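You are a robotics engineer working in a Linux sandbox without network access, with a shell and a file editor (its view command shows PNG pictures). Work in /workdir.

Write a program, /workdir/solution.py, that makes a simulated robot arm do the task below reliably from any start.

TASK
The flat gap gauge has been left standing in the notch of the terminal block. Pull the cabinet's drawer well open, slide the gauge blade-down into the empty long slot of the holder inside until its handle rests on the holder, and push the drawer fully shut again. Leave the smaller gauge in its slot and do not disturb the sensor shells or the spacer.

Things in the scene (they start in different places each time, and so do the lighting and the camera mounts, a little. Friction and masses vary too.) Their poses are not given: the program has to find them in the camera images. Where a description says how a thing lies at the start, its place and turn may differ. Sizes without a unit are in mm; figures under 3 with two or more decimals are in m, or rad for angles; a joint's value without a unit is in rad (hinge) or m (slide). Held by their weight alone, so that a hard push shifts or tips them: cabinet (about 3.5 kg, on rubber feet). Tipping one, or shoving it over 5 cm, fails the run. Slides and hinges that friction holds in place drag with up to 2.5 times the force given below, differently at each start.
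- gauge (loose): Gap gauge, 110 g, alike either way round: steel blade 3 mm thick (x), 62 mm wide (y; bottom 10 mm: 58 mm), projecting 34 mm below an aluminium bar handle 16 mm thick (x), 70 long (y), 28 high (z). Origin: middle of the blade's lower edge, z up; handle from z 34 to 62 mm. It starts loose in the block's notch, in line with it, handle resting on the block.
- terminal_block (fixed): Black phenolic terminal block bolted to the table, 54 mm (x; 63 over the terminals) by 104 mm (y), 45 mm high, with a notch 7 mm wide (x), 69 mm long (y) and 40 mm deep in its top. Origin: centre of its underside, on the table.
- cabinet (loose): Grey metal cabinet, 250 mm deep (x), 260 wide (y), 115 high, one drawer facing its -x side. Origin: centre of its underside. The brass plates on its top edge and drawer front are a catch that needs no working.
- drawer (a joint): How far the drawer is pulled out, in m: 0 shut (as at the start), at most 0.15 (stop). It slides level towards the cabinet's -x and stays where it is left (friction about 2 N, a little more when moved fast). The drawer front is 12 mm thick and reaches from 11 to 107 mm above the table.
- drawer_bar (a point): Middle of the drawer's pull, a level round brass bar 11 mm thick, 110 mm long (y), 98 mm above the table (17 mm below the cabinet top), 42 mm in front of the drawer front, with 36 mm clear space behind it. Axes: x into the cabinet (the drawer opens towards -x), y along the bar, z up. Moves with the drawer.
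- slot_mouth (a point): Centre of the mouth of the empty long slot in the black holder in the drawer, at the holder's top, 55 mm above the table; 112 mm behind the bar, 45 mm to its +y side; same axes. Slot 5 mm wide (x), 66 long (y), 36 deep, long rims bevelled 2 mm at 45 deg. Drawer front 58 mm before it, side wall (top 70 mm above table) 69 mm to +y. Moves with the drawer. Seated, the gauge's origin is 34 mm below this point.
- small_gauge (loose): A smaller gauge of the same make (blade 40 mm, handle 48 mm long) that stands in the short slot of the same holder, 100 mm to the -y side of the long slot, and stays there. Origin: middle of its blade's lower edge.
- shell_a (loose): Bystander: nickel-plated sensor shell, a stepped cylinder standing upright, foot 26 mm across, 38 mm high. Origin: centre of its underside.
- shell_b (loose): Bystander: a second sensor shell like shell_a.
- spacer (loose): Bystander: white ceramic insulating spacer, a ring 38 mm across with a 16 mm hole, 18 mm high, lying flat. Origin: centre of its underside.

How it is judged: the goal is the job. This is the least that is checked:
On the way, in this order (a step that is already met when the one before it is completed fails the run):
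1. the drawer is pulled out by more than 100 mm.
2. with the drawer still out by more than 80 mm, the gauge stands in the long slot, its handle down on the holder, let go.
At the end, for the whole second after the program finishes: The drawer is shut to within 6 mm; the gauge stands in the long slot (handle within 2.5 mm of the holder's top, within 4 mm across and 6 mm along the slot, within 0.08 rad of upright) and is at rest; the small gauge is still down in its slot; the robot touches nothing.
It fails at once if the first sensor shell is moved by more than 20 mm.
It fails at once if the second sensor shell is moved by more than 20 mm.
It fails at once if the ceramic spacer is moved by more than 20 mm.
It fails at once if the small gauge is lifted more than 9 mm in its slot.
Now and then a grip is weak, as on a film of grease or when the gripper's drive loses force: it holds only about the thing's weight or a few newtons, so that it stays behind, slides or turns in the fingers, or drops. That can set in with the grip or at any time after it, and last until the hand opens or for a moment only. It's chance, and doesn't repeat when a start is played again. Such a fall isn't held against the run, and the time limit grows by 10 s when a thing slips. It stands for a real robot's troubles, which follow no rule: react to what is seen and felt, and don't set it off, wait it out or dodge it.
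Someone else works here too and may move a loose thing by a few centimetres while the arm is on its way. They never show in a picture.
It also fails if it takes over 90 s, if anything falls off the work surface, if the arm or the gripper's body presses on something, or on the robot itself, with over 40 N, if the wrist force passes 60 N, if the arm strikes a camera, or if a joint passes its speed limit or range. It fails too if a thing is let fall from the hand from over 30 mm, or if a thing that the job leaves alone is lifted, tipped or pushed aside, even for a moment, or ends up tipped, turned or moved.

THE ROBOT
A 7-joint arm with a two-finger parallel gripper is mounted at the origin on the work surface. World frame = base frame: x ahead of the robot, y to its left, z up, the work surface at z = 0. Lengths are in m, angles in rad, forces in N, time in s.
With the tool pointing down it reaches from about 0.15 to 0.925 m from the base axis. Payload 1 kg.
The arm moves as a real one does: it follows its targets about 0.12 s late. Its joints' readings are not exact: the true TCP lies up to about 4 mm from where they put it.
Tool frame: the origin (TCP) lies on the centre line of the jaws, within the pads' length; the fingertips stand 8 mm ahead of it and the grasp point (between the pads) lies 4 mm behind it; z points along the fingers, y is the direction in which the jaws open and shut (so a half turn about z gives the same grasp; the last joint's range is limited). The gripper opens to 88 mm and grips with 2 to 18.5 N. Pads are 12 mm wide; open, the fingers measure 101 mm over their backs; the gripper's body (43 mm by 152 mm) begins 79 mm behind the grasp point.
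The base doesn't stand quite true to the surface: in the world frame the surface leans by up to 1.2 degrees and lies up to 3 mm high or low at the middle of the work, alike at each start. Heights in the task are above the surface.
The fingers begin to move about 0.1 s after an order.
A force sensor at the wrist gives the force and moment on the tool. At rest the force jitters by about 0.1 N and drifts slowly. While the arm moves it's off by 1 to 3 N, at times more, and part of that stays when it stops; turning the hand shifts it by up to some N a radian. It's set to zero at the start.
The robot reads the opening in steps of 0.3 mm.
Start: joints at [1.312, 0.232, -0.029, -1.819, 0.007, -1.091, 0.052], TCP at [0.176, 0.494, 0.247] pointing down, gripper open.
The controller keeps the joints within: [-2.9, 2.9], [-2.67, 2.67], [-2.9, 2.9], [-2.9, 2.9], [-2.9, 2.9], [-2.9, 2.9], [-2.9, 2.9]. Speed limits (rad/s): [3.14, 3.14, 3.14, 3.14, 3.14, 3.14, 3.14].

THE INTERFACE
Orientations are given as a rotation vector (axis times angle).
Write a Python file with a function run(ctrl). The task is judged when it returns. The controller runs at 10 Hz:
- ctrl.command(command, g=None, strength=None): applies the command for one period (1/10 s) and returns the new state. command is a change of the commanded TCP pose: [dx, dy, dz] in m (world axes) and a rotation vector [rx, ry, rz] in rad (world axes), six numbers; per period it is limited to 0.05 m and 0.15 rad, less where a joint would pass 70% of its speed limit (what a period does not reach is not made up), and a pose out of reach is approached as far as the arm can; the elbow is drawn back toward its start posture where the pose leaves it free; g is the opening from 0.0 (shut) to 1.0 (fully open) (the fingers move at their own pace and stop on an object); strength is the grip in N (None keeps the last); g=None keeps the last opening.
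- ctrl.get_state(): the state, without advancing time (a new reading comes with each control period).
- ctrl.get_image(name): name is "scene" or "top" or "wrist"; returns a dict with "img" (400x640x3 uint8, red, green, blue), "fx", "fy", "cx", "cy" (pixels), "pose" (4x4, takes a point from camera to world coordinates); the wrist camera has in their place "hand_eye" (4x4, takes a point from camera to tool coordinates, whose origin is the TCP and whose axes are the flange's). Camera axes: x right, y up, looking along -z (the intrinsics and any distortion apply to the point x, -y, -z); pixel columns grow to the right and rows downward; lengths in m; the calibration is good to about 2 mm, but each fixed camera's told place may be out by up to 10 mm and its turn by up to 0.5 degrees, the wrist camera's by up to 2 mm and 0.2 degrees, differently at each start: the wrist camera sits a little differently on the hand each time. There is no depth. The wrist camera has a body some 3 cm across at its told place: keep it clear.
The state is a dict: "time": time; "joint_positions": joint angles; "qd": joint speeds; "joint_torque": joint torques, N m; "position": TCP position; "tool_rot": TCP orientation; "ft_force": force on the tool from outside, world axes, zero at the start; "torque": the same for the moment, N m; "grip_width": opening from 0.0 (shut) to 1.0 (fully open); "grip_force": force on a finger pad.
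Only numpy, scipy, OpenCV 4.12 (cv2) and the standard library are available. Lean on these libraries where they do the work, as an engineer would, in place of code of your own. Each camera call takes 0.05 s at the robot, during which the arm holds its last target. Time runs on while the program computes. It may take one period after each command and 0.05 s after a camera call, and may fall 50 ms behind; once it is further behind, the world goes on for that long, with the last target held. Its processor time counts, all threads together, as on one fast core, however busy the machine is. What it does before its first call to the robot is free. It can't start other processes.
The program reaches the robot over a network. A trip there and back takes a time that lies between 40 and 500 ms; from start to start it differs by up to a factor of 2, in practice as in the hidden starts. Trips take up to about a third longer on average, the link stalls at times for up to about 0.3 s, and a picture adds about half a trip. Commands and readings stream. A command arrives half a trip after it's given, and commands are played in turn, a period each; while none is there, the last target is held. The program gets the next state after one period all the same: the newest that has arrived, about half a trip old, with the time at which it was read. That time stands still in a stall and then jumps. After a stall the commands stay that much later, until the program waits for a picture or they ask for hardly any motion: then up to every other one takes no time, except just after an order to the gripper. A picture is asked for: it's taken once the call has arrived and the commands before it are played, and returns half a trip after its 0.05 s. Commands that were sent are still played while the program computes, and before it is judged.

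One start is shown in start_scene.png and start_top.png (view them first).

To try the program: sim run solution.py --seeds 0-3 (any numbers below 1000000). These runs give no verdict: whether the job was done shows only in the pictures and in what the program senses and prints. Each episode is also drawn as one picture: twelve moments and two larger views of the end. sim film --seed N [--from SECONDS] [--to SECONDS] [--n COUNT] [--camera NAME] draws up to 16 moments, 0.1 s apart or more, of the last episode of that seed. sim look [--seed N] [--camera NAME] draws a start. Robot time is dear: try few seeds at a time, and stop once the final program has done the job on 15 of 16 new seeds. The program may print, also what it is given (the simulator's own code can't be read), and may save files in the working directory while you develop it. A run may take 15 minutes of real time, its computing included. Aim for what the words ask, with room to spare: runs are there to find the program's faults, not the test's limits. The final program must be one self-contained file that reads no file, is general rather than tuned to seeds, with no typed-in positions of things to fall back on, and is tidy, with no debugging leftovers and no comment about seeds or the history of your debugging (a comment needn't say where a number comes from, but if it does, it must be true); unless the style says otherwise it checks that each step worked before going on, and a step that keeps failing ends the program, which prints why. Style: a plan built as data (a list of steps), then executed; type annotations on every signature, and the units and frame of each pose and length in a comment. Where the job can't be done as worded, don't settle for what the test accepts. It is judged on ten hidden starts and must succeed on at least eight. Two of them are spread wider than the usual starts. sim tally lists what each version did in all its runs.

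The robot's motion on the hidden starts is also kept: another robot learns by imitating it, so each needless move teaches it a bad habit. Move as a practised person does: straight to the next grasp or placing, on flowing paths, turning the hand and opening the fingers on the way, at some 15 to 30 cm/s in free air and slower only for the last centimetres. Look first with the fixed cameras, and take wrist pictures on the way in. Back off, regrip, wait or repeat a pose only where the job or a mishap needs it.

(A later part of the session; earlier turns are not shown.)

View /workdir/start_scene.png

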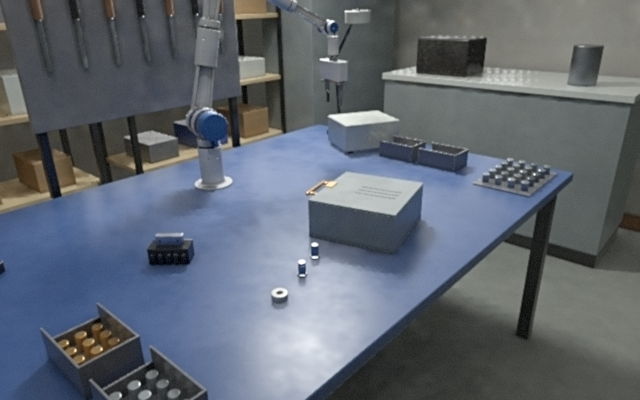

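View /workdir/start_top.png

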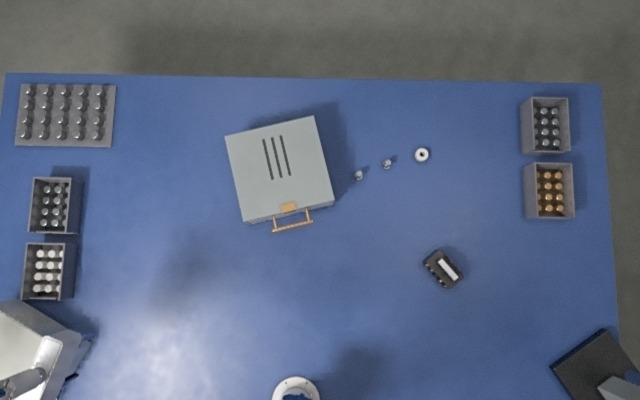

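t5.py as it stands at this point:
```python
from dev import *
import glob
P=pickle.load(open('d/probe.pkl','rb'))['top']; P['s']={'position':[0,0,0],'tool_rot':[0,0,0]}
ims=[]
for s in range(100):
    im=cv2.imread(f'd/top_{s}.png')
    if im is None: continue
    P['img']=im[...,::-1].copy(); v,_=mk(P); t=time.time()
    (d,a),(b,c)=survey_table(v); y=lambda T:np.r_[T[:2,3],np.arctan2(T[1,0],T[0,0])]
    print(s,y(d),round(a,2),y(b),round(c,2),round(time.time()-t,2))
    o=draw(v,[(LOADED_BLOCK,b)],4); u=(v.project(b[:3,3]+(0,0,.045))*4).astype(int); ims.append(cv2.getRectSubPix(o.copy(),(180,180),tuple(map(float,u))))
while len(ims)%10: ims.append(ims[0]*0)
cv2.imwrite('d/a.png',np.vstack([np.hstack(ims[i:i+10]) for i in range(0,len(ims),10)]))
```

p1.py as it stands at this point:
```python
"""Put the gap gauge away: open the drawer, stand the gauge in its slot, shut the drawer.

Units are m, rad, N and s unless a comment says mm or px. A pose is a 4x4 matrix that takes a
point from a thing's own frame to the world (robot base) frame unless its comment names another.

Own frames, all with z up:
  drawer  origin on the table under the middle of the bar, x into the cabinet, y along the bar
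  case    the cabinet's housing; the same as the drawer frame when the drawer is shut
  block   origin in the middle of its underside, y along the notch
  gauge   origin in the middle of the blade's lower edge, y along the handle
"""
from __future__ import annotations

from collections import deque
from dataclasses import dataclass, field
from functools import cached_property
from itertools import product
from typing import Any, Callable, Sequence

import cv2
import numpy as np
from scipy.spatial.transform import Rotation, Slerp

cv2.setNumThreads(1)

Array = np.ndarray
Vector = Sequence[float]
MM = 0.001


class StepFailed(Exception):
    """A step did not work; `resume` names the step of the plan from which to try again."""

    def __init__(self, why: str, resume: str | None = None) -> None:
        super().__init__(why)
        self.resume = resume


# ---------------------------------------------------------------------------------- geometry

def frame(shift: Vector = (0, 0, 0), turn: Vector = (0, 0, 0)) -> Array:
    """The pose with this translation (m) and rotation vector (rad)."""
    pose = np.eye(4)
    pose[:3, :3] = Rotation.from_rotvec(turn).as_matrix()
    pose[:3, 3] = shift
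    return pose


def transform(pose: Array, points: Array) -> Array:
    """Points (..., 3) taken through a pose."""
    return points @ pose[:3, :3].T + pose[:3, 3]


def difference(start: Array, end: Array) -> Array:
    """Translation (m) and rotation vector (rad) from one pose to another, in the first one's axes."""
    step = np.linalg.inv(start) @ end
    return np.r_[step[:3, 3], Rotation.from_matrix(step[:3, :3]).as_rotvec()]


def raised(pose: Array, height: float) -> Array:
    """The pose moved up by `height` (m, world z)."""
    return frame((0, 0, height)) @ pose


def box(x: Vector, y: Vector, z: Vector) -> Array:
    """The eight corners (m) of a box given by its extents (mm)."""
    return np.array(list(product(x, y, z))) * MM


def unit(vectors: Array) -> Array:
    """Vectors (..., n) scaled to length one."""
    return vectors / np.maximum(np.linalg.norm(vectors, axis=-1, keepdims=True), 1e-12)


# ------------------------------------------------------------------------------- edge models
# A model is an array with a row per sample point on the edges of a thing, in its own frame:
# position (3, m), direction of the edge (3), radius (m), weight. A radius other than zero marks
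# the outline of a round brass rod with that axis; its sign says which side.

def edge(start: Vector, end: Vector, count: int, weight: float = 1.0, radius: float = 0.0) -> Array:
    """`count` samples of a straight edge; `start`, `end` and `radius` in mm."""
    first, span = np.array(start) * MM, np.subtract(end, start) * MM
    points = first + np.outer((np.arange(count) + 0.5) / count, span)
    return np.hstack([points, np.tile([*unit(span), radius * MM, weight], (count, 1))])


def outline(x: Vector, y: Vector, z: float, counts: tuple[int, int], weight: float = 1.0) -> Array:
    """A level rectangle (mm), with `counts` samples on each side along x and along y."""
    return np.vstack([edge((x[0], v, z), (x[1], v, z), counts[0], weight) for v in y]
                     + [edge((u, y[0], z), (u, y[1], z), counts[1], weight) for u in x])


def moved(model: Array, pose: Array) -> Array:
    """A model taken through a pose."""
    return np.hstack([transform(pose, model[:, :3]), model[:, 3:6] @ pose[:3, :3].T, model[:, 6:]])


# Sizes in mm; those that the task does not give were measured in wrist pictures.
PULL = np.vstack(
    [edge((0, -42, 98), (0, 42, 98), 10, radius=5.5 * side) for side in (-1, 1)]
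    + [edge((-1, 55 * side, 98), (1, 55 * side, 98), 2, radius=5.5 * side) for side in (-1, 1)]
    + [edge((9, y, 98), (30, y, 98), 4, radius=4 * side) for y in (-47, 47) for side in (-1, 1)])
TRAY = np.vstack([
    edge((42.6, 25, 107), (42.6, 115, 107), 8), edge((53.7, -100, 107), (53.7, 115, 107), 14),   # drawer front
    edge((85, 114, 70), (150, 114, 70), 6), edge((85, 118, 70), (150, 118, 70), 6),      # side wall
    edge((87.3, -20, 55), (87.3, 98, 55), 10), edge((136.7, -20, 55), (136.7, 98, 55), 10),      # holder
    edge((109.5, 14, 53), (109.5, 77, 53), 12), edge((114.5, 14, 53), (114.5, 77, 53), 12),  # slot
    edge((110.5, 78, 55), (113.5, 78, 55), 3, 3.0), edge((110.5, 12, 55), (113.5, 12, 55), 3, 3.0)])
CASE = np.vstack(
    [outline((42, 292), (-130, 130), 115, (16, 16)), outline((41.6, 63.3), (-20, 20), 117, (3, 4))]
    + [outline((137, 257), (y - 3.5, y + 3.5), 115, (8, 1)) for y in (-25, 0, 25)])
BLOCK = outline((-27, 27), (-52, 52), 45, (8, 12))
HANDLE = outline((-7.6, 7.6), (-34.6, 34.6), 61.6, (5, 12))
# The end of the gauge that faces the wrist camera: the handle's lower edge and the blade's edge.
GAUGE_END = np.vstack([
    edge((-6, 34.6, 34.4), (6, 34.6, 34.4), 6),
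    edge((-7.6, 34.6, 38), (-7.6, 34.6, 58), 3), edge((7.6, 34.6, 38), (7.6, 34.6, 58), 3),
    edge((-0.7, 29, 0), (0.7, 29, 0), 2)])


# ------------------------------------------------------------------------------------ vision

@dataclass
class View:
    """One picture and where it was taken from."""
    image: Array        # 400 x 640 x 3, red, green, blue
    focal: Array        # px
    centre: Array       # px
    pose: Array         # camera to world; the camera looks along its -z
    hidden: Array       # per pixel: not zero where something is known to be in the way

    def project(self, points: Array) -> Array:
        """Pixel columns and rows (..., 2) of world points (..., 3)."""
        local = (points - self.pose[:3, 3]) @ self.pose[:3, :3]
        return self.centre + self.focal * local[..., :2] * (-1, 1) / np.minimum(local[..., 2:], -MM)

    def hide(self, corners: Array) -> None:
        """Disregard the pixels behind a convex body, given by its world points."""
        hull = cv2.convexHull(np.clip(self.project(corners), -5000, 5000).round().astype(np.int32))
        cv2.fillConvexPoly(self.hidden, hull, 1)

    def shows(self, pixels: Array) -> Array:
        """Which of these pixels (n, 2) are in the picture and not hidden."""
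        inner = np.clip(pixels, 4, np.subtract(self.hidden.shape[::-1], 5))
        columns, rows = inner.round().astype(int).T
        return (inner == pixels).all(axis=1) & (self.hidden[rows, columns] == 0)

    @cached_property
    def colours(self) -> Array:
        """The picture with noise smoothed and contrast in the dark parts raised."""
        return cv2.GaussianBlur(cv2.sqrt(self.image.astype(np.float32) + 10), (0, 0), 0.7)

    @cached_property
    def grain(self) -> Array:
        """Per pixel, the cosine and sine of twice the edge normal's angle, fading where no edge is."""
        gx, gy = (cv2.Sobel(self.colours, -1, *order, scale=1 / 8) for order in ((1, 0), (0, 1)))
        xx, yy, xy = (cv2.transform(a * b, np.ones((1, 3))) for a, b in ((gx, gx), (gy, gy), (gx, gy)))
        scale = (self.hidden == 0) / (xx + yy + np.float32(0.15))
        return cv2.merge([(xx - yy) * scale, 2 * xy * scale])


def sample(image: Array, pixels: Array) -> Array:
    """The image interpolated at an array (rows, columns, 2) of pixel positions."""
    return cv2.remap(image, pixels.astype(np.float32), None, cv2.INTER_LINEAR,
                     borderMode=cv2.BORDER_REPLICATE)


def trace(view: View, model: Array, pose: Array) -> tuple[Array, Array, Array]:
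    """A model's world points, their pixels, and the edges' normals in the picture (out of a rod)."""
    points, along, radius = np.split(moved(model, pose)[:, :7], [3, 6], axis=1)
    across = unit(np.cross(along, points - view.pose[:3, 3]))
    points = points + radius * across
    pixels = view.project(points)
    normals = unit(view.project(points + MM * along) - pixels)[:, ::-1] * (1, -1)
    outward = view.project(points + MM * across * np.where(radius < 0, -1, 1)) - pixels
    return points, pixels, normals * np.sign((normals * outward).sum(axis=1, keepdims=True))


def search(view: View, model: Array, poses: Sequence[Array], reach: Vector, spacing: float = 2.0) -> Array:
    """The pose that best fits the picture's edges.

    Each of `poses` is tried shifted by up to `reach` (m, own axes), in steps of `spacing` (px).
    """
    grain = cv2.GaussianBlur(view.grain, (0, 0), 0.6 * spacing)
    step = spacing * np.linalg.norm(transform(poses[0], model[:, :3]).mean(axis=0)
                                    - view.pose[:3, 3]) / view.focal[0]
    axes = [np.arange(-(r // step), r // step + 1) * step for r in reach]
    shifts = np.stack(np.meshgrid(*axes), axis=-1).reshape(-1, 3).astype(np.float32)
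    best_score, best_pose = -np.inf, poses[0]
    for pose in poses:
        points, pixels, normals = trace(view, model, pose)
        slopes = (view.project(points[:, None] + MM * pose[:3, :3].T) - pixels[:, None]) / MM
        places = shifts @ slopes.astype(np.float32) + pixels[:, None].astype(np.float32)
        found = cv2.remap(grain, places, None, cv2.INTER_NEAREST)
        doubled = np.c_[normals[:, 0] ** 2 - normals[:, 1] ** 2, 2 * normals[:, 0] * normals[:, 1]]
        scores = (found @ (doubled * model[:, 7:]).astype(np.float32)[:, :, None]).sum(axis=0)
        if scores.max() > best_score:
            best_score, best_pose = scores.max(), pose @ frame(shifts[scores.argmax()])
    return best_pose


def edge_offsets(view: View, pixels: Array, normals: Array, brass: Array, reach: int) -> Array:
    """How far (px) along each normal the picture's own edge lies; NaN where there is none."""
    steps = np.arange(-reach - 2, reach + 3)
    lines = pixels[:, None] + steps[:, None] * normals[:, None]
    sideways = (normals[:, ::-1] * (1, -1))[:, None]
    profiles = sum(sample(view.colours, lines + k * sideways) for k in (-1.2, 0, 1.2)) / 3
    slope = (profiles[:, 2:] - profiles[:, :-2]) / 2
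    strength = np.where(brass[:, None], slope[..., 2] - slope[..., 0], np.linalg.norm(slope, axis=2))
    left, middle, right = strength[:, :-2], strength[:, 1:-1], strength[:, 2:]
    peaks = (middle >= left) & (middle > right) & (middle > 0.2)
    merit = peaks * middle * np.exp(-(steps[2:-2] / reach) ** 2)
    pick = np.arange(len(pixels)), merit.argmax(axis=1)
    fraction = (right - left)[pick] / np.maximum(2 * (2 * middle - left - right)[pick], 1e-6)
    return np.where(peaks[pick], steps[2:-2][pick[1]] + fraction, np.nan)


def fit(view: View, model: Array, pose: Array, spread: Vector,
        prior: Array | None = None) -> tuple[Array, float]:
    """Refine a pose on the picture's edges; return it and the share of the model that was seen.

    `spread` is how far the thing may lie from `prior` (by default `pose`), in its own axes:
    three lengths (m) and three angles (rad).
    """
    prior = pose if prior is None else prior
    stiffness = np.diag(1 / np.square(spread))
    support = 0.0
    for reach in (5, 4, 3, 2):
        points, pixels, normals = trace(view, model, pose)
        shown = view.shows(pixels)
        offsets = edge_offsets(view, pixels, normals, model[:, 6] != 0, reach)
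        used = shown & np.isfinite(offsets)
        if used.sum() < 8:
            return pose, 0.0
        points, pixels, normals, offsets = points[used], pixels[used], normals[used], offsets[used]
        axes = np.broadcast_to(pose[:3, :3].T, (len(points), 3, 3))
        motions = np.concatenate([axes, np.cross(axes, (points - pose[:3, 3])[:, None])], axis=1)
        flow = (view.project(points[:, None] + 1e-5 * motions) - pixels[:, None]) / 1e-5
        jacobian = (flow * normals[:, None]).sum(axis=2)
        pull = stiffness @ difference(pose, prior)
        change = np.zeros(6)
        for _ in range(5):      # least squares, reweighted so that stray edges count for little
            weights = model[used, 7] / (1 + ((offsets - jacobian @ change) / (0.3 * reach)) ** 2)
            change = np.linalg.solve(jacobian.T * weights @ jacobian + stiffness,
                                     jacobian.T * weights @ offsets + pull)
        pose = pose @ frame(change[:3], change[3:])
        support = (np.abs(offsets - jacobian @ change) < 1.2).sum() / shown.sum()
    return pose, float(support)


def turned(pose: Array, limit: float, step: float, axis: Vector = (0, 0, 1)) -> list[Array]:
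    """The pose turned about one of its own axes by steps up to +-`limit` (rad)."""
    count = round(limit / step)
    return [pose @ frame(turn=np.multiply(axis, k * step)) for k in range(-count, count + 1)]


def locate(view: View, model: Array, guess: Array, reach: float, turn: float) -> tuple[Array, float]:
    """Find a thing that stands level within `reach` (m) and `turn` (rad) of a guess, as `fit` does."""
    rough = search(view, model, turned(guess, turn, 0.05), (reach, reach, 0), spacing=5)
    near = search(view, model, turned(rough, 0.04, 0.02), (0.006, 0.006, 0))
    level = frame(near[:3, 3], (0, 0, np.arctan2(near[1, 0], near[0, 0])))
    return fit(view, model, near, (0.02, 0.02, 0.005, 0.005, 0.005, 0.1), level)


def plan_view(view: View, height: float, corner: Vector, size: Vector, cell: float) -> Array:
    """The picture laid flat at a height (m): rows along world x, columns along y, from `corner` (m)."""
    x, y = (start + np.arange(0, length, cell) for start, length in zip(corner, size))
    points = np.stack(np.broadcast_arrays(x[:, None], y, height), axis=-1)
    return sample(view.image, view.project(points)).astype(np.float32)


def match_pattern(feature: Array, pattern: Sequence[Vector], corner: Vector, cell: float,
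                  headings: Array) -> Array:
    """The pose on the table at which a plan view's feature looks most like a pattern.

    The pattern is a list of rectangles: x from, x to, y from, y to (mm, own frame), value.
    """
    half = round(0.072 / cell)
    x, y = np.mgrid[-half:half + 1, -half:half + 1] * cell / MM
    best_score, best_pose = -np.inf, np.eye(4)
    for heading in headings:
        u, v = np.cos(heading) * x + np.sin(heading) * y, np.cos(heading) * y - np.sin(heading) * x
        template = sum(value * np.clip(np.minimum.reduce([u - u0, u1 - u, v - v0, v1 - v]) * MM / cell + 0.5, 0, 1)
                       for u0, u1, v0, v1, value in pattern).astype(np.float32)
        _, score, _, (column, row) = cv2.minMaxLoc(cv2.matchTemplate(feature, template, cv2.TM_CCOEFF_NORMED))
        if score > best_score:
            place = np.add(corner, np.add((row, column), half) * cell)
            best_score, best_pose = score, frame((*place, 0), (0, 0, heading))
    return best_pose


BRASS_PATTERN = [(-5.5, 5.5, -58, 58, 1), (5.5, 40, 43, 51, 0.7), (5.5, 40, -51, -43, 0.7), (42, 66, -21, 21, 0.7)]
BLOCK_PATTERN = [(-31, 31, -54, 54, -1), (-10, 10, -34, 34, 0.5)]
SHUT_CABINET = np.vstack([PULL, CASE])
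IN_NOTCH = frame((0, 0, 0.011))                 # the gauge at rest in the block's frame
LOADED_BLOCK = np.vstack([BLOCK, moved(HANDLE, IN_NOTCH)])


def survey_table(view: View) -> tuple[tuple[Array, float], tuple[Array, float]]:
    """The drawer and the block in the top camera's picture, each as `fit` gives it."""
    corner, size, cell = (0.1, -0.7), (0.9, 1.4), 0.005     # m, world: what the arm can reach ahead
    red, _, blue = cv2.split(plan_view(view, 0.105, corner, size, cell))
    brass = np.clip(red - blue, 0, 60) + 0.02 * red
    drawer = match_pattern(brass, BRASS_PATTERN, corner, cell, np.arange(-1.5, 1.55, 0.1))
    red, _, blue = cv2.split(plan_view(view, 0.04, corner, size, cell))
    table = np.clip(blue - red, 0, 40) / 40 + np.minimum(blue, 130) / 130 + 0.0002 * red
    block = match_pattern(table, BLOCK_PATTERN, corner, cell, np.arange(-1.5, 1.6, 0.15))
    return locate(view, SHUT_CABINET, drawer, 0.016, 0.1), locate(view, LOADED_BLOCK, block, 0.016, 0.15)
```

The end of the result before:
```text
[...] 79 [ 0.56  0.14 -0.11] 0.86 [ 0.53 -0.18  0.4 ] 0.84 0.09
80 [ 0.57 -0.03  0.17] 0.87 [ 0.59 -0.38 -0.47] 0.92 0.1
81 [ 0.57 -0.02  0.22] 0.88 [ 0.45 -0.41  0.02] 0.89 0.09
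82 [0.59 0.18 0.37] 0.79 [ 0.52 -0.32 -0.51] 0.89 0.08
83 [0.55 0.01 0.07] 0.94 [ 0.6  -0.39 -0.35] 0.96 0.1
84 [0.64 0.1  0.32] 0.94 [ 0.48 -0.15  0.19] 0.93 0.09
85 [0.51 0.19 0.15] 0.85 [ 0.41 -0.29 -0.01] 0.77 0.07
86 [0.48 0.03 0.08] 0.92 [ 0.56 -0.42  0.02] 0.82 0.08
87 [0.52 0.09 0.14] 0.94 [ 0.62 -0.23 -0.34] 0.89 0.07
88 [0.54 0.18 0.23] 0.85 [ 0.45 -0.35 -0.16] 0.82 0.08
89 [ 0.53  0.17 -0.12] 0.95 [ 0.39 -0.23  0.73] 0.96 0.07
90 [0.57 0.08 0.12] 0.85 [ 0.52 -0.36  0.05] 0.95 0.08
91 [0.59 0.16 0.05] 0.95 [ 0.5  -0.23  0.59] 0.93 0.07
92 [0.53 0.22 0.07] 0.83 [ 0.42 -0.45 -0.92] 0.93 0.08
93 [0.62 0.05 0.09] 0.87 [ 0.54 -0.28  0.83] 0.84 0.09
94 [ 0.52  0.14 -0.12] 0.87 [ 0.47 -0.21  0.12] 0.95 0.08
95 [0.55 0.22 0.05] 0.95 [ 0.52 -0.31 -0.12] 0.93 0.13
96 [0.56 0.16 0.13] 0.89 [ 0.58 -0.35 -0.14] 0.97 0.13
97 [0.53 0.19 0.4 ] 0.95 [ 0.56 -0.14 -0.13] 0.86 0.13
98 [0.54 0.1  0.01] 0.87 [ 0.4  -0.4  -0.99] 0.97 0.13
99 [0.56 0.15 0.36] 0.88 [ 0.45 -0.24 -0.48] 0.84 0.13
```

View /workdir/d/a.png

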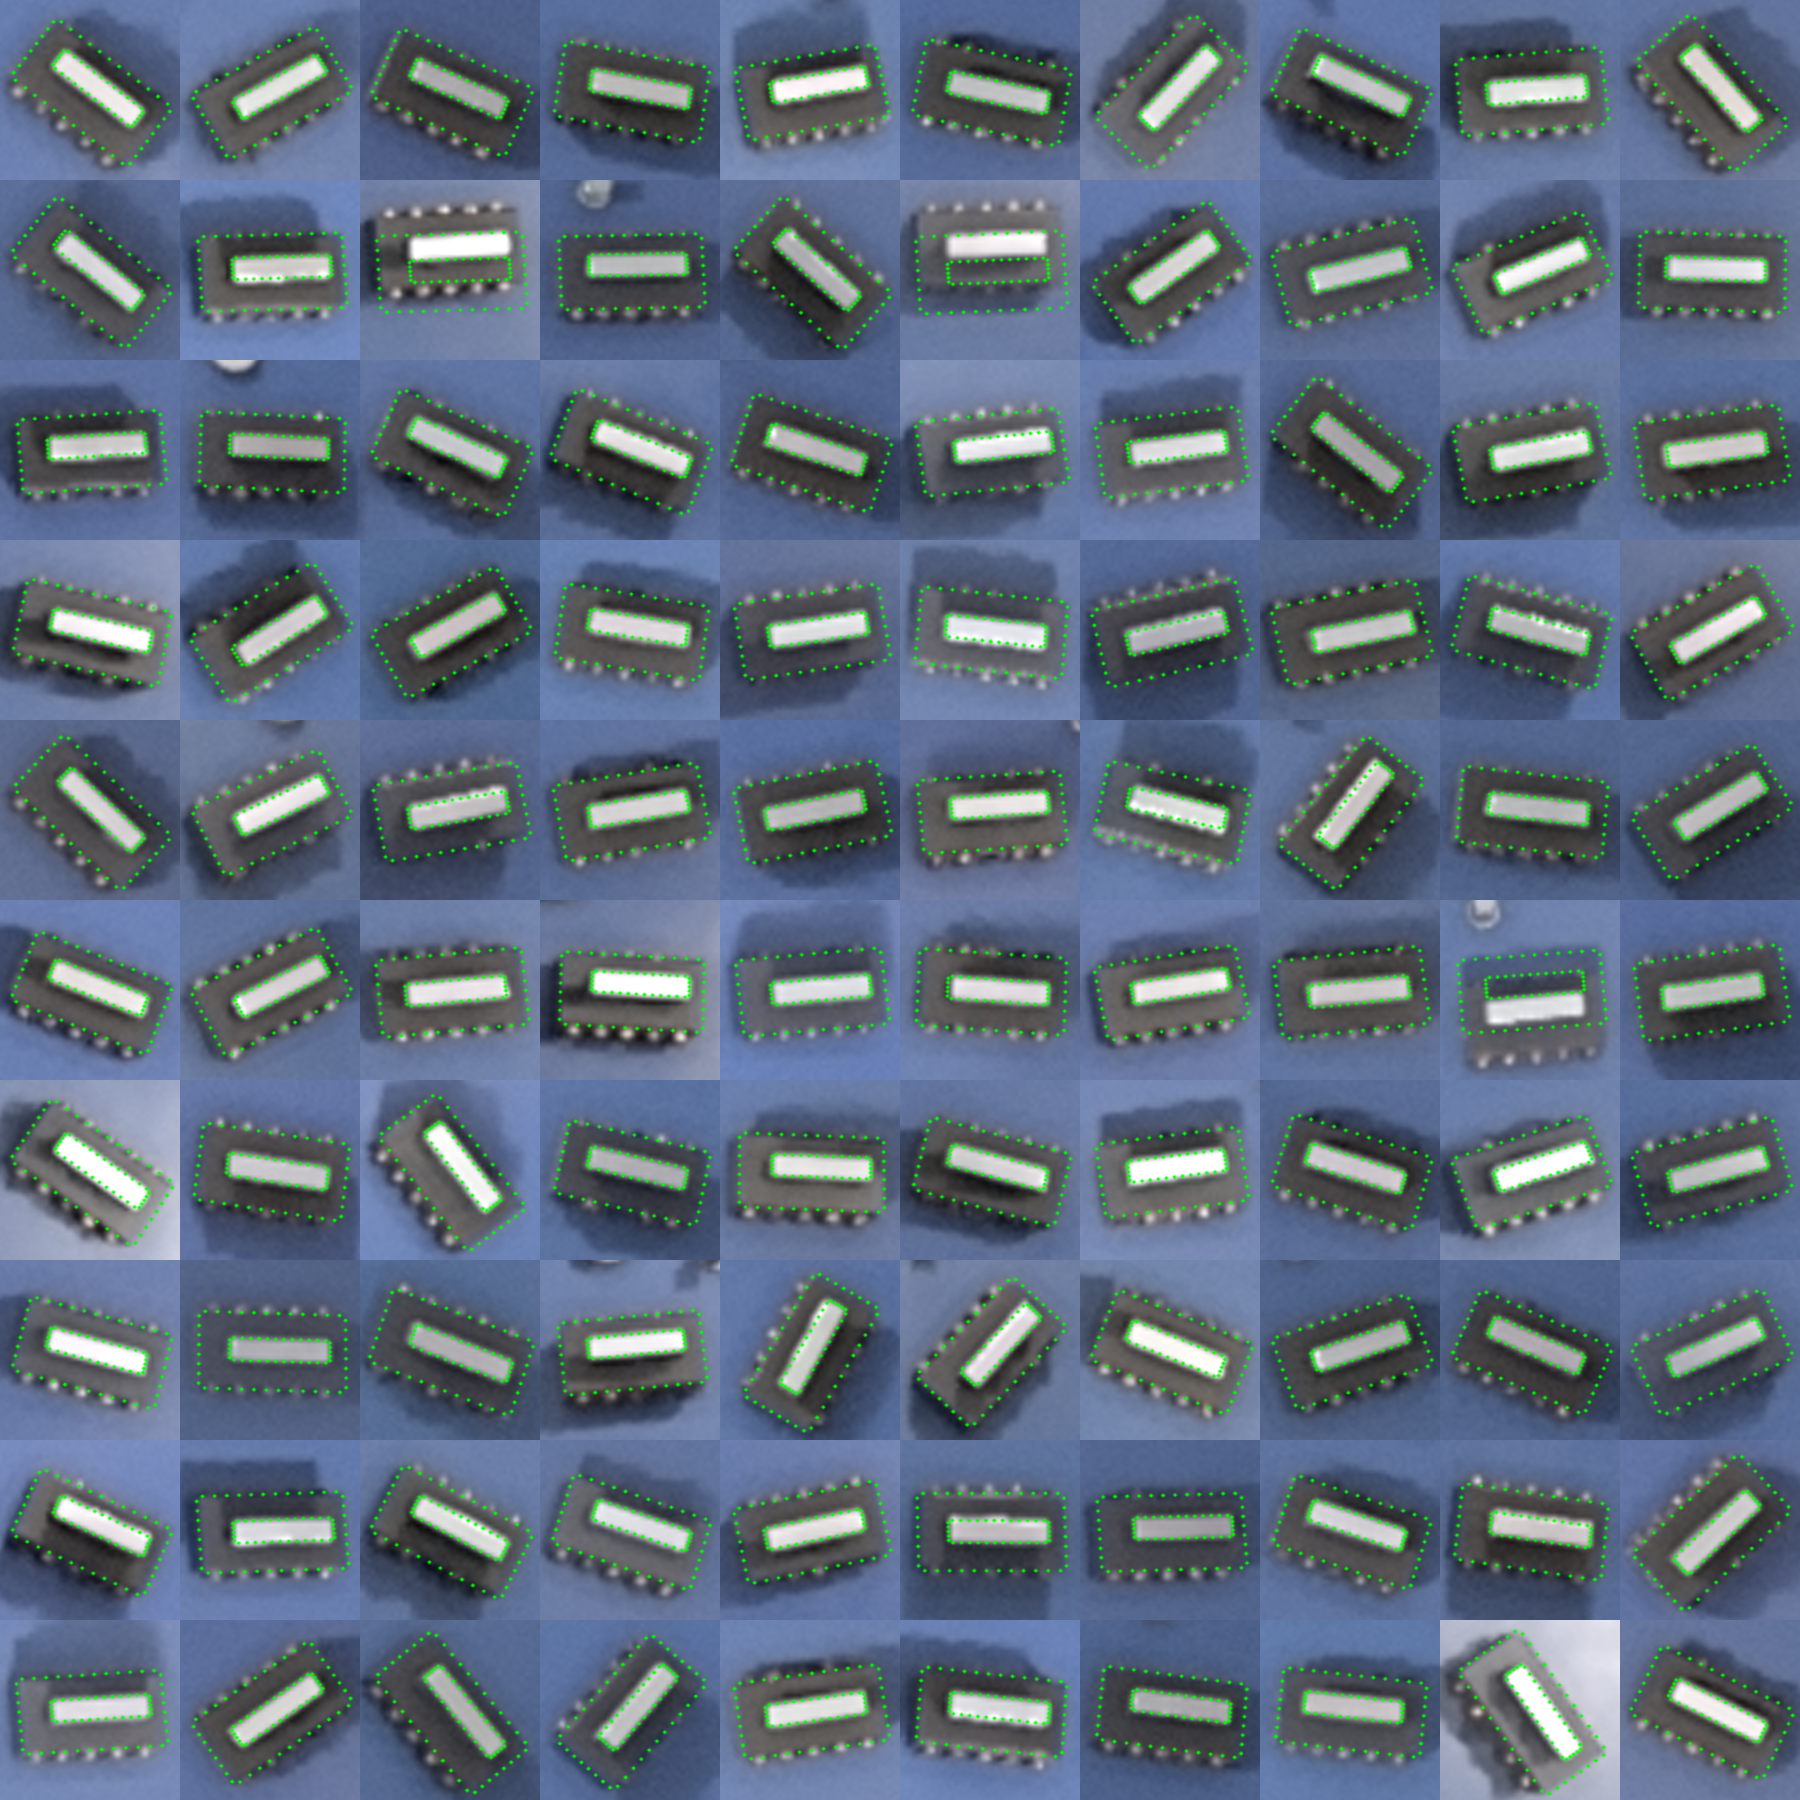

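```bash
cd /workdir; python3 - <<'E'
s=open('p1.py').read()
s=s.replace('reach: Vector, spacing: float = 2.0) -> Array:','reach: Vector, step: float) -> Array:')
s=s.replace("(m, own axes), in steps of `spacing` (px).","(m, own axes), in steps of `step` (m).")
s=s.replace('''    grain = cv2.GaussianBlur(view.grain, (0, 0), 0.6 * spacing)
    step = spacing * np.linalg.norm(transform(poses[0], model[:, :3]).mean(axis=0)
                                    - view.pose[:3, 3]) / view.focal[0]
''','''    distance = np.linalg.norm(transform(poses[0], model[:, :3]).mean(axis=0) - view.pose[:3, 3])
    grain = cv2.GaussianBlur(view.grain, (0, 0), max(0.6, 0.55 * step * view.focal[0] / distance))
''')
s=s.replace("(reach, reach, 0), spacing=5)","(reach, reach, 0), 0.003)").replace("(0.006, 0.006, 0))","(0.004, 0.004, 0), 0.001)")
open('p1.py','w').write(s)
E
cat > p2.py <<'E'


# ------------------------------------------------------------------------------------ motion

PERIOD = 0.1            # s
FREE, NEAR, FINE = 0.28, 0.12, 0.035    # m/s: in free air, close to things, into contact
ACCELERATION = 0.8      # m/s^2
TURN_LEVER = 0.21       # m of path that one rad of turning counts for
FULL_OPENING = 0.088    # m
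GRIP_FORCE = 16.0       # N
DOWN = frame(turn=(np.pi, 0, 0))        # tool pointing down with its x along the world's x


@dataclass(frozen=True)
class Waypoint:
    pose: Array                 # tool to world
    speed: float = FREE         # m/s on the way there
    blend: float = 0.0          # m before and after it over which the corner is rounded


def wrist_turn(pose: Array) -> float:
    """How far (rad, within +-pi) the hand in this tool pose is turned from facing away from the base."""
    jaws, place = complex(*pose[:2, 1]), complex(*pose[:2, 3])
    return float(np.angle(1j * jaws / place))


def to_coordinates(pose: Array) -> Array:
    """A tool pose as position (m), heading (rad) and remaining tilt (rotation vector, rad).

    The heading is counted so that a straight line between two poses never winds the wrist past its stop.
    """
    heading = np.arctan2(pose[1, 3], pose[0, 3]) + wrist_turn(pose)
    tilt = frame(turn=(0, 0, -heading)) @ pose @ DOWN
    return np.r_[pose[:3, 3], heading, Rotation.from_matrix(tilt[:3, :3]).as_rotvec()]


def from_coordinates(values: Array) -> Array:
    """The inverse of `to_coordinates`."""
    return frame(values[:3], (0, 0, values[3])) @ frame(turn=values[4:]) @ DOWN


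def trajectory(start: Array, route: Sequence[Waypoint]) -> list[Array]:
    """Tool poses, one per period, along a route with rounded corners, from rest to rest."""
    scale = np.r_[np.ones(3), np.full(4, TURN_LEVER)]
    nodes = np.array([to_coordinates(pose) for pose in [start, *(w.pose for w in route)]]) * scale
    pieces, limits, begin = [], [], nodes[0]
    u = np.linspace(0, 1, 30, endpoint=False)[:, None]
    for index, waypoint in enumerate(route, start=1):
        corner, last = nodes[index], index == len(route)
        before = after = corner
        if not last:
            onward = (nodes[index + 1] - corner) * (0.5 if route[index].blend else 1.0)
            before = corner + unit(begin - corner) * min(waypoint.blend, np.linalg.norm(begin - corner))
            after = corner + unit(onward) * min(waypoint.blend, np.linalg.norm(onward))
        pieces += [begin + u * (before - begin), (1 - u) ** 2 * before + 2 * u * (1 - u) * corner + u ** 2 * after]
        limits += [np.full(len(u), waypoint.speed),
                   np.linspace(waypoint.speed, waypoint.speed if last else route[index].speed, len(u))]
        begin = after
    points, limit = np.vstack([*pieces, nodes[-1]]), np.concatenate(limits)
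    moves = np.diff(points, axis=0)
    lengths = np.maximum(np.linalg.norm(moves[:, :3], axis=1), np.linalg.norm(moves[:, 3:], axis=1))
    real = lengths > 1e-7
    if not real.any():
        return []
    points, lengths, limit = points[np.r_[real, True]], lengths[real], limit[real]
    bend = np.linalg.norm(np.diff(moves[real, :3] / lengths[:, None], axis=0), axis=1) / lengths[1:]
    squared = np.r_[0, np.minimum(limit[1:] ** 2, 1.5 * ACCELERATION / (bend + 1e-9)), 0]
    gain = 2 * ACCELERATION * np.r_[0, np.cumsum(lengths)]
    speeds = np.sqrt(np.maximum(0, np.minimum(np.minimum.accumulate(squared - gain) + gain,
                                              np.minimum.accumulate((squared + gain)[::-1])[::-1] - gain)))
    times = np.r_[0, np.cumsum(2 * lengths / np.maximum(speeds[1:] + speeds[:-1], 1e-4))]
    ticks = np.linspace(0, times[-1], int(np.ceil(times[-1] / PERIOD)) + 1)[1:]
    return [from_coordinates(values / scale) for values in make_interp_spline(times, points, k=1)(ticks)]


class Arm:
    """The robot: keeps track of the commanded tool pose and reads the sensors."""

    def __init__(self, ctrl: Any) -> None:
        self.ctrl = ctrl
        self.state: dict[str, Any] = ctrl.get_state()
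        self.target = self.pose             # commanded tool pose
        self.opening = FULL_OPENING         # m, commanded
        self.tare = np.zeros(3)             # N, world: force reading that counts as no contact

    @property
    def pose(self) -> Array:
        """Tool to world, as last read."""
        return frame(self.state["position"], self.state["tool_rot"])

    @property
    def width(self) -> float:
        """Gap between the pads (m), as last read."""
        return self.state["grip_width"] * FULL_OPENING

    @property
    def force(self) -> Array:
        """Contact force on the tool (N, world)."""
        return self.state["ft_force"] - self.tare

    @property
    def lag(self) -> float:
        """How far (m) the tool was last read to be from its target."""
        return float(np.linalg.norm(self.target[:3, 3] - self.state["position"]))

    def step(self, pose: Array | None = None) -> None:
        """Spend one period going to a tool pose, or holding the target."""
        pose = self.target if pose is None else pose
        turn = Rotation.from_matrix(pose[:3, :3] @ self.target[:3, :3].T).as_rotvec()
        command = np.r_[pose[:3, 3] - self.target[:3, 3], turn]
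        self.state = self.ctrl.command(command, self.opening / FULL_OPENING, GRIP_FORCE)
        self.target = pose

    def wait(self, done: Callable[[], bool], periods: int) -> bool:
        """Hold the target until `done`, for at most so many periods; tell whether it came about."""
        for _ in range(periods):
            if done():
                return True
            self.step()
        return done()

    def move(self, route: Sequence[Waypoint], stop: Callable[[], bool] = lambda: False,
             lead: float = np.inf, give: Array = np.zeros((3, 3))) -> bool:
        """Follow a route; return False if `stop` cut it short.

        The target waits for the arm when it is over `lead` (m) ahead, which bounds the force of a
        contact that is reported late. `give` (m per N and period, world) lets the path yield to force.
        """
        offset = np.zeros(3)    # m, world
        for pose in trajectory(self.target, route):
            self.wait(lambda: self.lag < lead or stop(), 6)
            if stop():
                return False
            offset += give @ self.force
            self.step(frame(offset) @ pose)
        return True

    def relax(self) -> None:
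        """Draw the target back to where the arm has been held up."""
        self.step(frame(np.clip(self.state["position"] - self.target[:3, 3], -0.025, 0.025)) @ self.target)

    def grip(self) -> float:
        """Shut the fingers and return the gap (m) at which they come to rest."""
        self.opening = 0.0
        widths = deque([np.inf], maxlen=2)

        def closed() -> bool:
            widths.append(self.width)
            return self.width < 0.002 or (self.state["grip_force"] > 1 and widths[0] - widths[1] < 0.004) \
                or self.state["grip_force"] > GRIP_FORCE / 2

        self.wait(closed, 14)
        return self.width

    def release(self, opening: float) -> None:
        """Open the fingers to a gap (m), as far as needed for them to be clear of what they held."""
        held, self.opening = self.width, opening
        self.wait(lambda: self.width > min(held + 0.001, opening - 0.002), 10)

    def look(self, camera: str = "wrist") -> View:
        """Take a picture. In the wrist camera's, the hand is marked as hidden."""
        shot = self.ctrl.get_image(camera)
        self.state = self.ctrl.get_state()
        pose = self.pose @ shot["hand_eye"] if camera == "wrist" else shot["pose"]
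        view = View(shot["img"], np.array([shot["fx"], shot["fy"]]), np.array([shot["cx"], shot["cy"]]),
                    pose, np.zeros(shot["img"].shape[:2], np.uint8))
        if camera == "wrist":
            pad = self.width / 2 / MM
            for side in (-1, 1):    # mm, tool frame: fingertip, upper finger, carriage
                for part in (box((-7, 7), (side * (pad + 0.5), side * (pad + 8)), (-40, 9)),
                             box((-9, 9), (side * (pad + 2), side * (pad + 13)), (-80, -30)),
                             box((-14, 14), (side * pad, side * (pad + 35)), (-80, -72))):
                    view.hide(transform(self.pose, part))
        return view
E
cat > p3.py <<'E'


# ----------------------------------------------------------------------------------- the job

JAWS_ACROSS = frame(turn=(0, 0, np.pi / 2)) @ DOWN      # tool down, jaws along a thing's x, camera on its +y
BAR_GRASP = frame((0, 0, 0.094)) @ JAWS_ACROSS          # tool in the drawer frame
GAUGE_GRASP = frame((0, 0, 0.048)) @ JAWS_ACROSS        # tool in the gauge frame
HALF_TURN = frame(turn=(0, 0, np.pi))
SEATED = frame((0.112, 0.045, 0.021))                   # the gauge at rest in the drawer frame
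HELD_GAUGE = np.vstack([HANDLE, GAUGE_END])
GAUGE_BODY = (box((-9.5, 9.5), (-36, 36), (33, 63)), box((-2.5, 2.5), (-31.5, 31.5), (-1, 34)))

BLADE = 0.034           # m, blade below the handle
BAR_THICKNESS, HANDLE_THICKNESS = 0.011, 0.016          # m
APPROACH_OPENING, PUSH_OPENING = 0.036, 0.028           # m between the pads
PULL_OUT, OPEN_ENOUGH, SHUT_ENOUGH = 0.138, 0.115, 0.003    # m of drawer travel
CLEAR_HEIGHT = 0.135    # m above the table: over the cabinet and everything else on it
WRIST_RANGE = 2.7       # rad of `wrist_turn` that the last joint is sure to manage
SEEN = 0.55             # share of a model's edges that must be found
BUMP = 6.0              # N, more than the sensor errs by in motion


@dataclass
class Job:
    """The arm and what is known so far."""
    arm: Arm
    drawer: Array = field(default_factory=frame)    # drawer to world
    case: Array = field(default_factory=frame)      # case to world
    block: Array = field(default_factory=frame)     # block to world
    gauge: Array = field(default_factory=frame)     # gauge to world, while it is not in the hand
    held: Array = field(default_factory=frame)      # gauge to tool, while it is

    @property
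    def travel(self) -> float:
        """How far (m) the drawer is out."""
        return float(difference(self.drawer, self.case)[0])

    def bumped(self) -> bool:
        return bool(np.linalg.norm(self.arm.force) > BUMP)

    def hand_empty(self) -> bool:
        return self.arm.width < HANDLE_THICKNESS - 0.004


def require(condition: bool, why: str, resume: str | None = None) -> None:
    if not condition:
        raise StepFailed(why, resume)


def drawer_model(travel: float) -> Array:
    """The drawer's edges that show when it is out by `travel` (m)."""
    return np.vstack([PULL, TRAY[TRAY[:, 0] < 0.034 + travel]])


def find_drawer(job: Job, view: View) -> None:
    """Update the drawer's pose, and the case's with it, should the cabinet have been moved."""
    travel = job.travel
    model = SHUT_CABINET if travel < SHUT_ENOUGH else drawer_model(travel)
    drawer, support = locate(view, model, job.drawer, 0.06, 0.15)
    require(support > SEEN, "the drawer is not where it was", resume="survey")
    job.drawer, job.case = drawer, drawer @ frame((travel, 0, 0))


def find_along_slide(view: View, model: Array, guess: Array, reach: float) -> tuple[Array, float]:
    """Find a part of the cabinet that is known but for a shift of up to `reach` (m) along its x."""
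    start = search(view, model, [guess], (reach, 0, 0), MM)
    return fit(view, model, start, (0.01, 0.001, 0.0005, 0.001, 0.001, 0.002))


def find_case(job: Job, view: View) -> None:
    """Measure how far the drawer is out, from the drawer's known pose."""
    case, support = find_along_slide(view, CASE, job.drawer @ frame((0.07, 0, 0)), 0.085)
    require(support > SEEN, "the cabinet's top is not to be seen", resume="survey")
    job.case = case


def over_the_top(start: Array, end: Array, height: float, speed: float = FREE) -> list[Waypoint]:
    """A route between two tool poses that rises to `height` (m, world z) first if it starts lower."""
    rise = height - start[2, 3]
    if rise < 0.003 or np.linalg.norm((end - start)[:2, 3]) < 0.008:
        return [Waypoint(end, speed)]
    return [Waypoint(raised(start, rise + 0.008), speed, blend=0.03), Waypoint(end, speed)]


def descend(job: Job, grasp: Array, clearance: float, lead_in: Sequence[Waypoint] = ()) -> None:
    """Bring the open fingers down to a tool pose, the last `clearance` (m) straight; back off if they bump."""
    arm = job.arm
    above = raised(grasp, clearance)
    route = [*lead_in, Waypoint(above, blend=0.02), Waypoint(raised(grasp, 0.015), NEAR), Waypoint(grasp, 0.08)]
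    arm.tare = arm.state["ft_force"]
    if arm.move(route, job.bumped):
        arm.wait(lambda: arm.lag < 0.008 or job.bumped(), 6)
    if job.bumped():
        arm.relax()
        arm.move([Waypoint(raised(arm.target, clearance), NEAR)])
        raise StepFailed("the fingers ran into something on the way down")


def survey(job: Job) -> None:
    """Find the cabinet and the block with the top camera."""
    (drawer, drawer_support), (block, block_support) = survey_table(job.arm.look("top"))
    require(drawer_support > SEEN, "the top camera does not show the cabinet")
    require(block_support > SEEN, "the top camera does not show the block with the gauge")
    job.drawer = job.case = drawer
    job.block, job.gauge = block, block @ IN_NOTCH


def grasp_bar(job: Job) -> None:
    arm = job.arm
    arm.opening = APPROACH_OPENING
    lookout = job.drawer @ frame((-0.005, 0.015, 0.062)) @ BAR_GRASP
    arm.move(over_the_top(arm.target, lookout, CLEAR_HEIGHT))
    find_drawer(job, arm.look())
    descend(job, job.drawer @ BAR_GRASP, 0.04)
    require(abs(arm.grip() - BAR_THICKNESS) < 0.004, "the fingers did not close on the bar")


def pull_open(job: Job) -> None:
    arm = job.arm
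    slide = job.drawer[:3, 0]
    start, stroke = arm.target, PULL_OUT - job.travel
    arm.move([Waypoint(frame(-stroke * slide) @ start, 0.17)], lambda: np.linalg.norm(arm.force) > 22,
             give=0.00004 * (np.eye(3) - np.outer(slide, slide)))
    arm.wait(lambda: arm.lag < 0.012, 6)
    arm.opening = APPROACH_OPENING
    arm.step()
    view = arm.look()
    guess = frame(slide * (slide @ (arm.pose - start)[:3, 3])) @ job.drawer
    drawer, support = locate(view, drawer_model(difference(guess, job.case)[0]), guess, 0.045, 0.05)
    arm.wait(lambda: arm.width > BAR_THICKNESS + 0.006, 8)
    require(support > SEEN, "the drawer did not follow the hand", resume="grasp the bar")
    job.drawer = drawer
    require(job.travel > OPEN_ENOUGH, "the drawer is not well open", resume="grasp the bar")


def facing(thing: Array, near: Array) -> Array:
    """Of a symmetric thing's pose and its half turn, the one whose grasp is least turned from a tool pose."""
    def effort(pose: Array) -> float:
        grasp = pose @ JAWS_ACROSS
        if abs(wrist_turn(grasp)) > WRIST_RANGE:
            return np.inf
        return abs(to_coordinates(grasp)[3] - to_coordinates(near)[3])

    return min((thing, thing @ HALF_TURN), key=effort)


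def grasp_gauge(job: Job) -> None:
    arm = job.arm
    arm.opening = APPROACH_OPENING
    block = facing(job.block, job.drawer @ BAR_GRASP)
    lookout = raised(block @ IN_NOTCH @ GAUGE_GRASP, 0.075)
    arm.move(over_the_top(arm.target, lookout, CLEAR_HEIGHT))
    view = arm.look()
    job.block, support = locate(view, LOADED_BLOCK, block, 0.035, 0.1)
    require(support > SEEN, "the block is not where the top camera showed it")
    start = search(view, HANDLE, [job.block @ IN_NOTCH], (0.003, 0.005, 0), MM)
    job.gauge, support = fit(view, HANDLE, start, (0.003, 0.004, 0.0005, 0.001, 0.001, 0.02))
    require(support > SEEN, "the gauge is not standing in the notch")
    descend(job, job.gauge @ GAUGE_GRASP, 0.045)
    require(abs(arm.grip() - HANDLE_THICKNESS) < 0.003, "the fingers did not close on the gauge's handle")
    job.held = np.linalg.inv(GAUGE_GRASP)


def holding(job: Job, gauge: Array) -> Array:
    """The tool pose that puts the held gauge at this pose."""
    return gauge @ np.linalg.inv(job.held)


def carry_gauge(job: Job) -> None:
    arm = job.arm
    start, lookout = arm.target, holding(job, raised(job.drawer @ SEATED, BLADE + 0.045))
    height = CLEAR_HEIGHT + GAUGE_GRASP[2, 3]
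    route = [Waypoint(raised(start, BLADE + 0.006), 0.16),
             Waypoint(raised(start, height - start[2, 3]), blend=0.07),
             Waypoint(raised(lookout, height - lookout[2, 3]), blend=0.035),
             Waypoint(lookout, NEAR)]
    require(arm.move(route, job.hand_empty), "the gauge slipped out of the fingers", resume="grasp the gauge")


def find_held_gauge(job: Job, view: View) -> None:
    """Measure how the gauge sits in the fingers, and mark it as hiding what is behind it."""
    expected = job.arm.pose @ job.held
    start = search(view, HELD_GAUGE, [expected], (0.003, 0.005, 0), 0.0007)
    gauge, support = fit(view, HELD_GAUGE, start, (0.003, 0.004, 0.0015, 0.008, 0.002, 0.002), expected)
    require(support > SEEN, "the gauge is not to be seen between the fingers")
    job.held = np.linalg.inv(job.arm.pose) @ gauge
    for part in GAUGE_BODY:
        view.hide(transform(gauge, part))


def insert_gauge(job: Job) -> None:
    arm = job.arm
    arm.step()
    view = arm.look()
    require(not job.hand_empty(), "the gauge slipped out of the fingers", resume="grasp the gauge")
    find_held_gauge(job, view)
    find_drawer(job, view)
    find_case(job, view)
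    seat, up = holding(job, job.drawer @ SEATED), job.drawer[:3, 2]

    def at(height: float) -> Array:
        return frame(height * up) @ seat

    def blocked() -> bool:
        return bool(arm.force @ up > BUMP)

    arm.tare = arm.state["ft_force"]
    route = [Waypoint(at(BLADE + 0.028), NEAR, blend=0.012), Waypoint(at(BLADE + 0.006), NEAR),
             Waypoint(at(BLADE - 0.005), FINE), Waypoint(at(0.005), 0.07), Waypoint(at(-0.001), FINE)]
    if arm.move(route, blocked, lead=0.025):
        arm.wait(lambda: arm.lag < 0.003 or blocked(), 5)
    if up @ (arm.pose - seat)[:3, 3] > 0.008:
        arm.move([Waypoint(frame(0.045 * up) @ arm.target, NEAR)])
        raise StepFailed("the blade did not go into the slot")


def let_go(job: Job) -> None:
    arm = job.arm
    arm.release(PUSH_OPENING)
    view = arm.look()
    find_drawer(job, view)
    find_case(job, view)
    seated = job.drawer @ SEATED
    start = search(view, HANDLE, [seated], (0.003, 0.005, 0), MM)
    job.gauge, support = fit(view, HANDLE, start, (0.003, 0.004, 0.004, 0.01, 0.005, 0.02), seated)
    error = np.abs(difference(seated, job.gauge))
    require(support > SEEN and (error[:3] < 0.004).all(), "the gauge is not down in its slot")


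def push_shut(job: Job) -> None:
    """Straddle the bar and push it with the outer finger's pad until the drawer meets its stop."""
    arm = job.arm
    slide, play = job.case[:3, 0], (PUSH_OPENING - BAR_THICKNESS) / 2
    straddle = job.drawer @ BAR_GRASP
    descend(job, straddle, 0.05, over_the_top(arm.target, raised(straddle, 0.05), CLEAR_HEIGHT)[:-1])
    shut = frame((job.travel + play) * slide) @ straddle
    route = [Waypoint(frame(-0.008 * slide) @ shut, 0.17), Waypoint(frame(0.007 * slide) @ shut, 0.025)]

    def stopped() -> bool:
        return bool(-arm.force @ slide > 9)

    if arm.move(route, stopped):
        arm.wait(stopped, 3)
    clear = frame(-0.005 * slide) @ shut
    arm.move([Waypoint(clear, NEAR, blend=0.004), Waypoint(raised(clear, 0.06))])
    view = arm.look()
    job.case, case_support = locate(view, CASE, job.case, 0.012, 0.05)
    job.drawer, support = find_along_slide(view, PULL, job.case, 0.15)
    require(min(support, case_support) > SEEN, "the cabinet is not to be seen")
    require(job.travel < SHUT_ENOUGH, "the drawer is not shut")


# ---------------------------------------------------------------------------------- the plan

@dataclass(frozen=True)
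class Step:
    name: str
    action: Callable[[Job], None]
    tries: int = 3


def make_plan() -> list[Step]:
    return [
        Step("survey", survey),
        Step("grasp the bar", grasp_bar),
        Step("pull the drawer open", pull_open),
        Step("grasp the gauge", grasp_gauge),
        Step("carry the gauge to the slot", carry_gauge),
        Step("slide the gauge in", insert_gauge),
        Step("let go", let_go),
        Step("push the drawer shut", push_shut),
    ]


def execute(plan: Sequence[Step], job: Job) -> bool:
    """Carry out the steps in turn, going back where a failed one says; give up on one that keeps failing."""
    names = [step.name for step in plan]
    failures = dict.fromkeys(names, 0)
    index = 0
    while index < len(plan):
        step = plan[index]
        try:
            step.action(job)
            index += 1
        except StepFailed as failure:
            failures[step.name] += 1
            print(f"{job.arm.state['time']:.1f} s, {step.name}: {failure}")
            if failures[step.name] >= step.tries:
                print(f"Giving up: '{step.name}' failed {step.tries} times.")
                return False
            index = names.index(failure.resume or step.name)
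    return True


def run(ctrl: Any) -> None:
    if execute(make_plan(), Job(Arm(ctrl))):
        print("Done: the gauge is in its slot and the drawer is shut.")
E
sed -i 's/^from scipy.spatial.transform import Rotation, Slerp/from scipy.interpolate import make_interp_spline\nfrom scipy.spatial.transform import Rotation/' p1.py
cat > hook.py <<'E'


# ---- development recorder
import pickle as _pk, time as _tm
_run=run; _fit=fit; _L={'log':[],'pics':[],'fits':[],'marks':[]}
def fit(view,model,pose,spread,prior=None):
    r=_fit(view,model,pose,spread,prior); _L['fits'].append((len(_L['pics'])-1,model,r[0],r[1],view.pose,view.hidden.copy())); return r
class _C:
    def __init__(s,c): s.c=c
    def get_state(s): return s.c.get_state()
    def command(s,cmd,g=None,strength=None):
        cmd,g=_tamper(s,cmd,g)
        r=s.c.command(cmd,g,strength); _L['log'].append((np.array(cmd),g,r)); return r
    def get_image(s,n):
        d=s.c.get_image(n); e=dict(d); e['s']=s.c.get_state(); e['name']=n; _L['pics'].append(e); return d
def _tamper(s,cmd,g): return cmd,g
def run(ctrl):
    np.set_printoptions(precision=1,suppress=True,linewidth=200)
    job=Job(Arm(_C(ctrl)))
    def wrap(st):
        def f(j):
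            n=len(_L['fits']); k=len(_L['log']); _L['marks'].append((st.name,k))
            try: return st.action(j)
            finally:
                F=np.array([l[2]['ft_force'] for l in _L['log'][k:]]+[np.zeros(3)])
                print(f"  {j.arm.state['time']:5.1f} {st.name:28} sup",[round(x[3],2) for x in _L['fits'][n:]],'F',F.min(0),F.max(0),'travel %.1f w %.1f'%(j.travel*1e3,j.arm.width*1e3),
                  (difference(np.linalg.inv(GAUGE_GRASP),j.held)*1e3 if 'slide' in st.name else difference(j.drawer@SEATED,j.gauge)*1e3 if st.name=='let go' else ''))
        return __import__('dataclasses').replace(st,action=f)
    try: print('OK' if execute([wrap(s) for s in make_plan()],job) else 'FAILED')
    finally:
        nm='d/run_%d.pkl'%(int(_L['pics'][0]['img'][::7,::7].sum())%100000); _pk.dump(_L,open(nm,'wb')); print(nm)
E
cat > mk.sh <<'E'
cat p1.py p2.py p3.py > solution.py; cat solution.py hook.py > rec.py
E
sh mk.sh; python3 t5.py | awk '{print $(NF-1)}' | sort | head -4; sim run rec.py --seeds 1
```

```text
0.74
0.77
0.77
0.78
seed 1: ran (17.45 s, 0.28 s of it while the program computed)
  peaks (forces smoothed over 0.04 s; joint_speed as a share of its limit): {'wrist_N': 10.13, 'joint_speed': 0.33}
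  printed:
        0.2 survey                       sup [0.97, 0.77] F [0. 0. 0.] [0. 0. 0.] travel -0.0 w 88.1 
        4.0 grasp the bar                sup [0.74] F [-3.8 -0.2 -1.4] [2.  2.3 4.3] travel -0.0 w 10.3 
        5.7 pull the drawer open         sup [0.8] F [-4.9 -0.5 -8.9] [7.3 1.9 5. ] travel 141.2 w 23.3 
        9.6 grasp the gauge              sup [0.86, 1.0] F [-0.7 -0.8 -0.7] [1.4 1.4 1.3] travel 141.2 w 16.0 
       12.5 carry the gauge to the slot  sup [] F [-0.7 -0.5 -2. ] [1.5 1.9 0. ] travel 141.2 w 16.0 
       14.6 slide the gauge in           sup [0.79, 0.86, 0.86] F [-0.9 -0.3 -1.8] [0.8 1.2 0. ] travel 132.2 w 16.0 [-1.2  6.6  0.9 -4.1 -0.2 -0.3]
       15.2 let go                       sup [0.53] F [-2.5 -0.  -0.3] [1.5 0.9 6. ] travel 132.2 w 27.9 [ -78.8 -527.6  -13.5   -5.     1.    99.6]
    15.2 s, let go: the drawer is not where it was
       15.4 survey                       sup [0.44, 0.69] F [0. 0. 0.] [0. 0. 0.] travel 132.2 w 27.9 
    15.4 s, survey: the top camera does not show the cabinet
       15.7 survey                       sup [0.44, 0.7] F [0. 0. 0.] [0. 0. 0.] travel 132.2 w 27.9 
    15.7 s, survey: the top camera does not show the cabinet
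       16.0 survey                       sup [0.42, 0.69] F [0. 0. 0.] [0. 0. 0.] travel 132.2 w 27.9 
    16.0 s, survey: the top camera does not show the cabinet
    Giving up: 'survey' failed 3 times.
    FAILED
    d/run_87025.pkl
seed 1 drawn, picture: /workdir/pics/film_6_1.png
1 run
```

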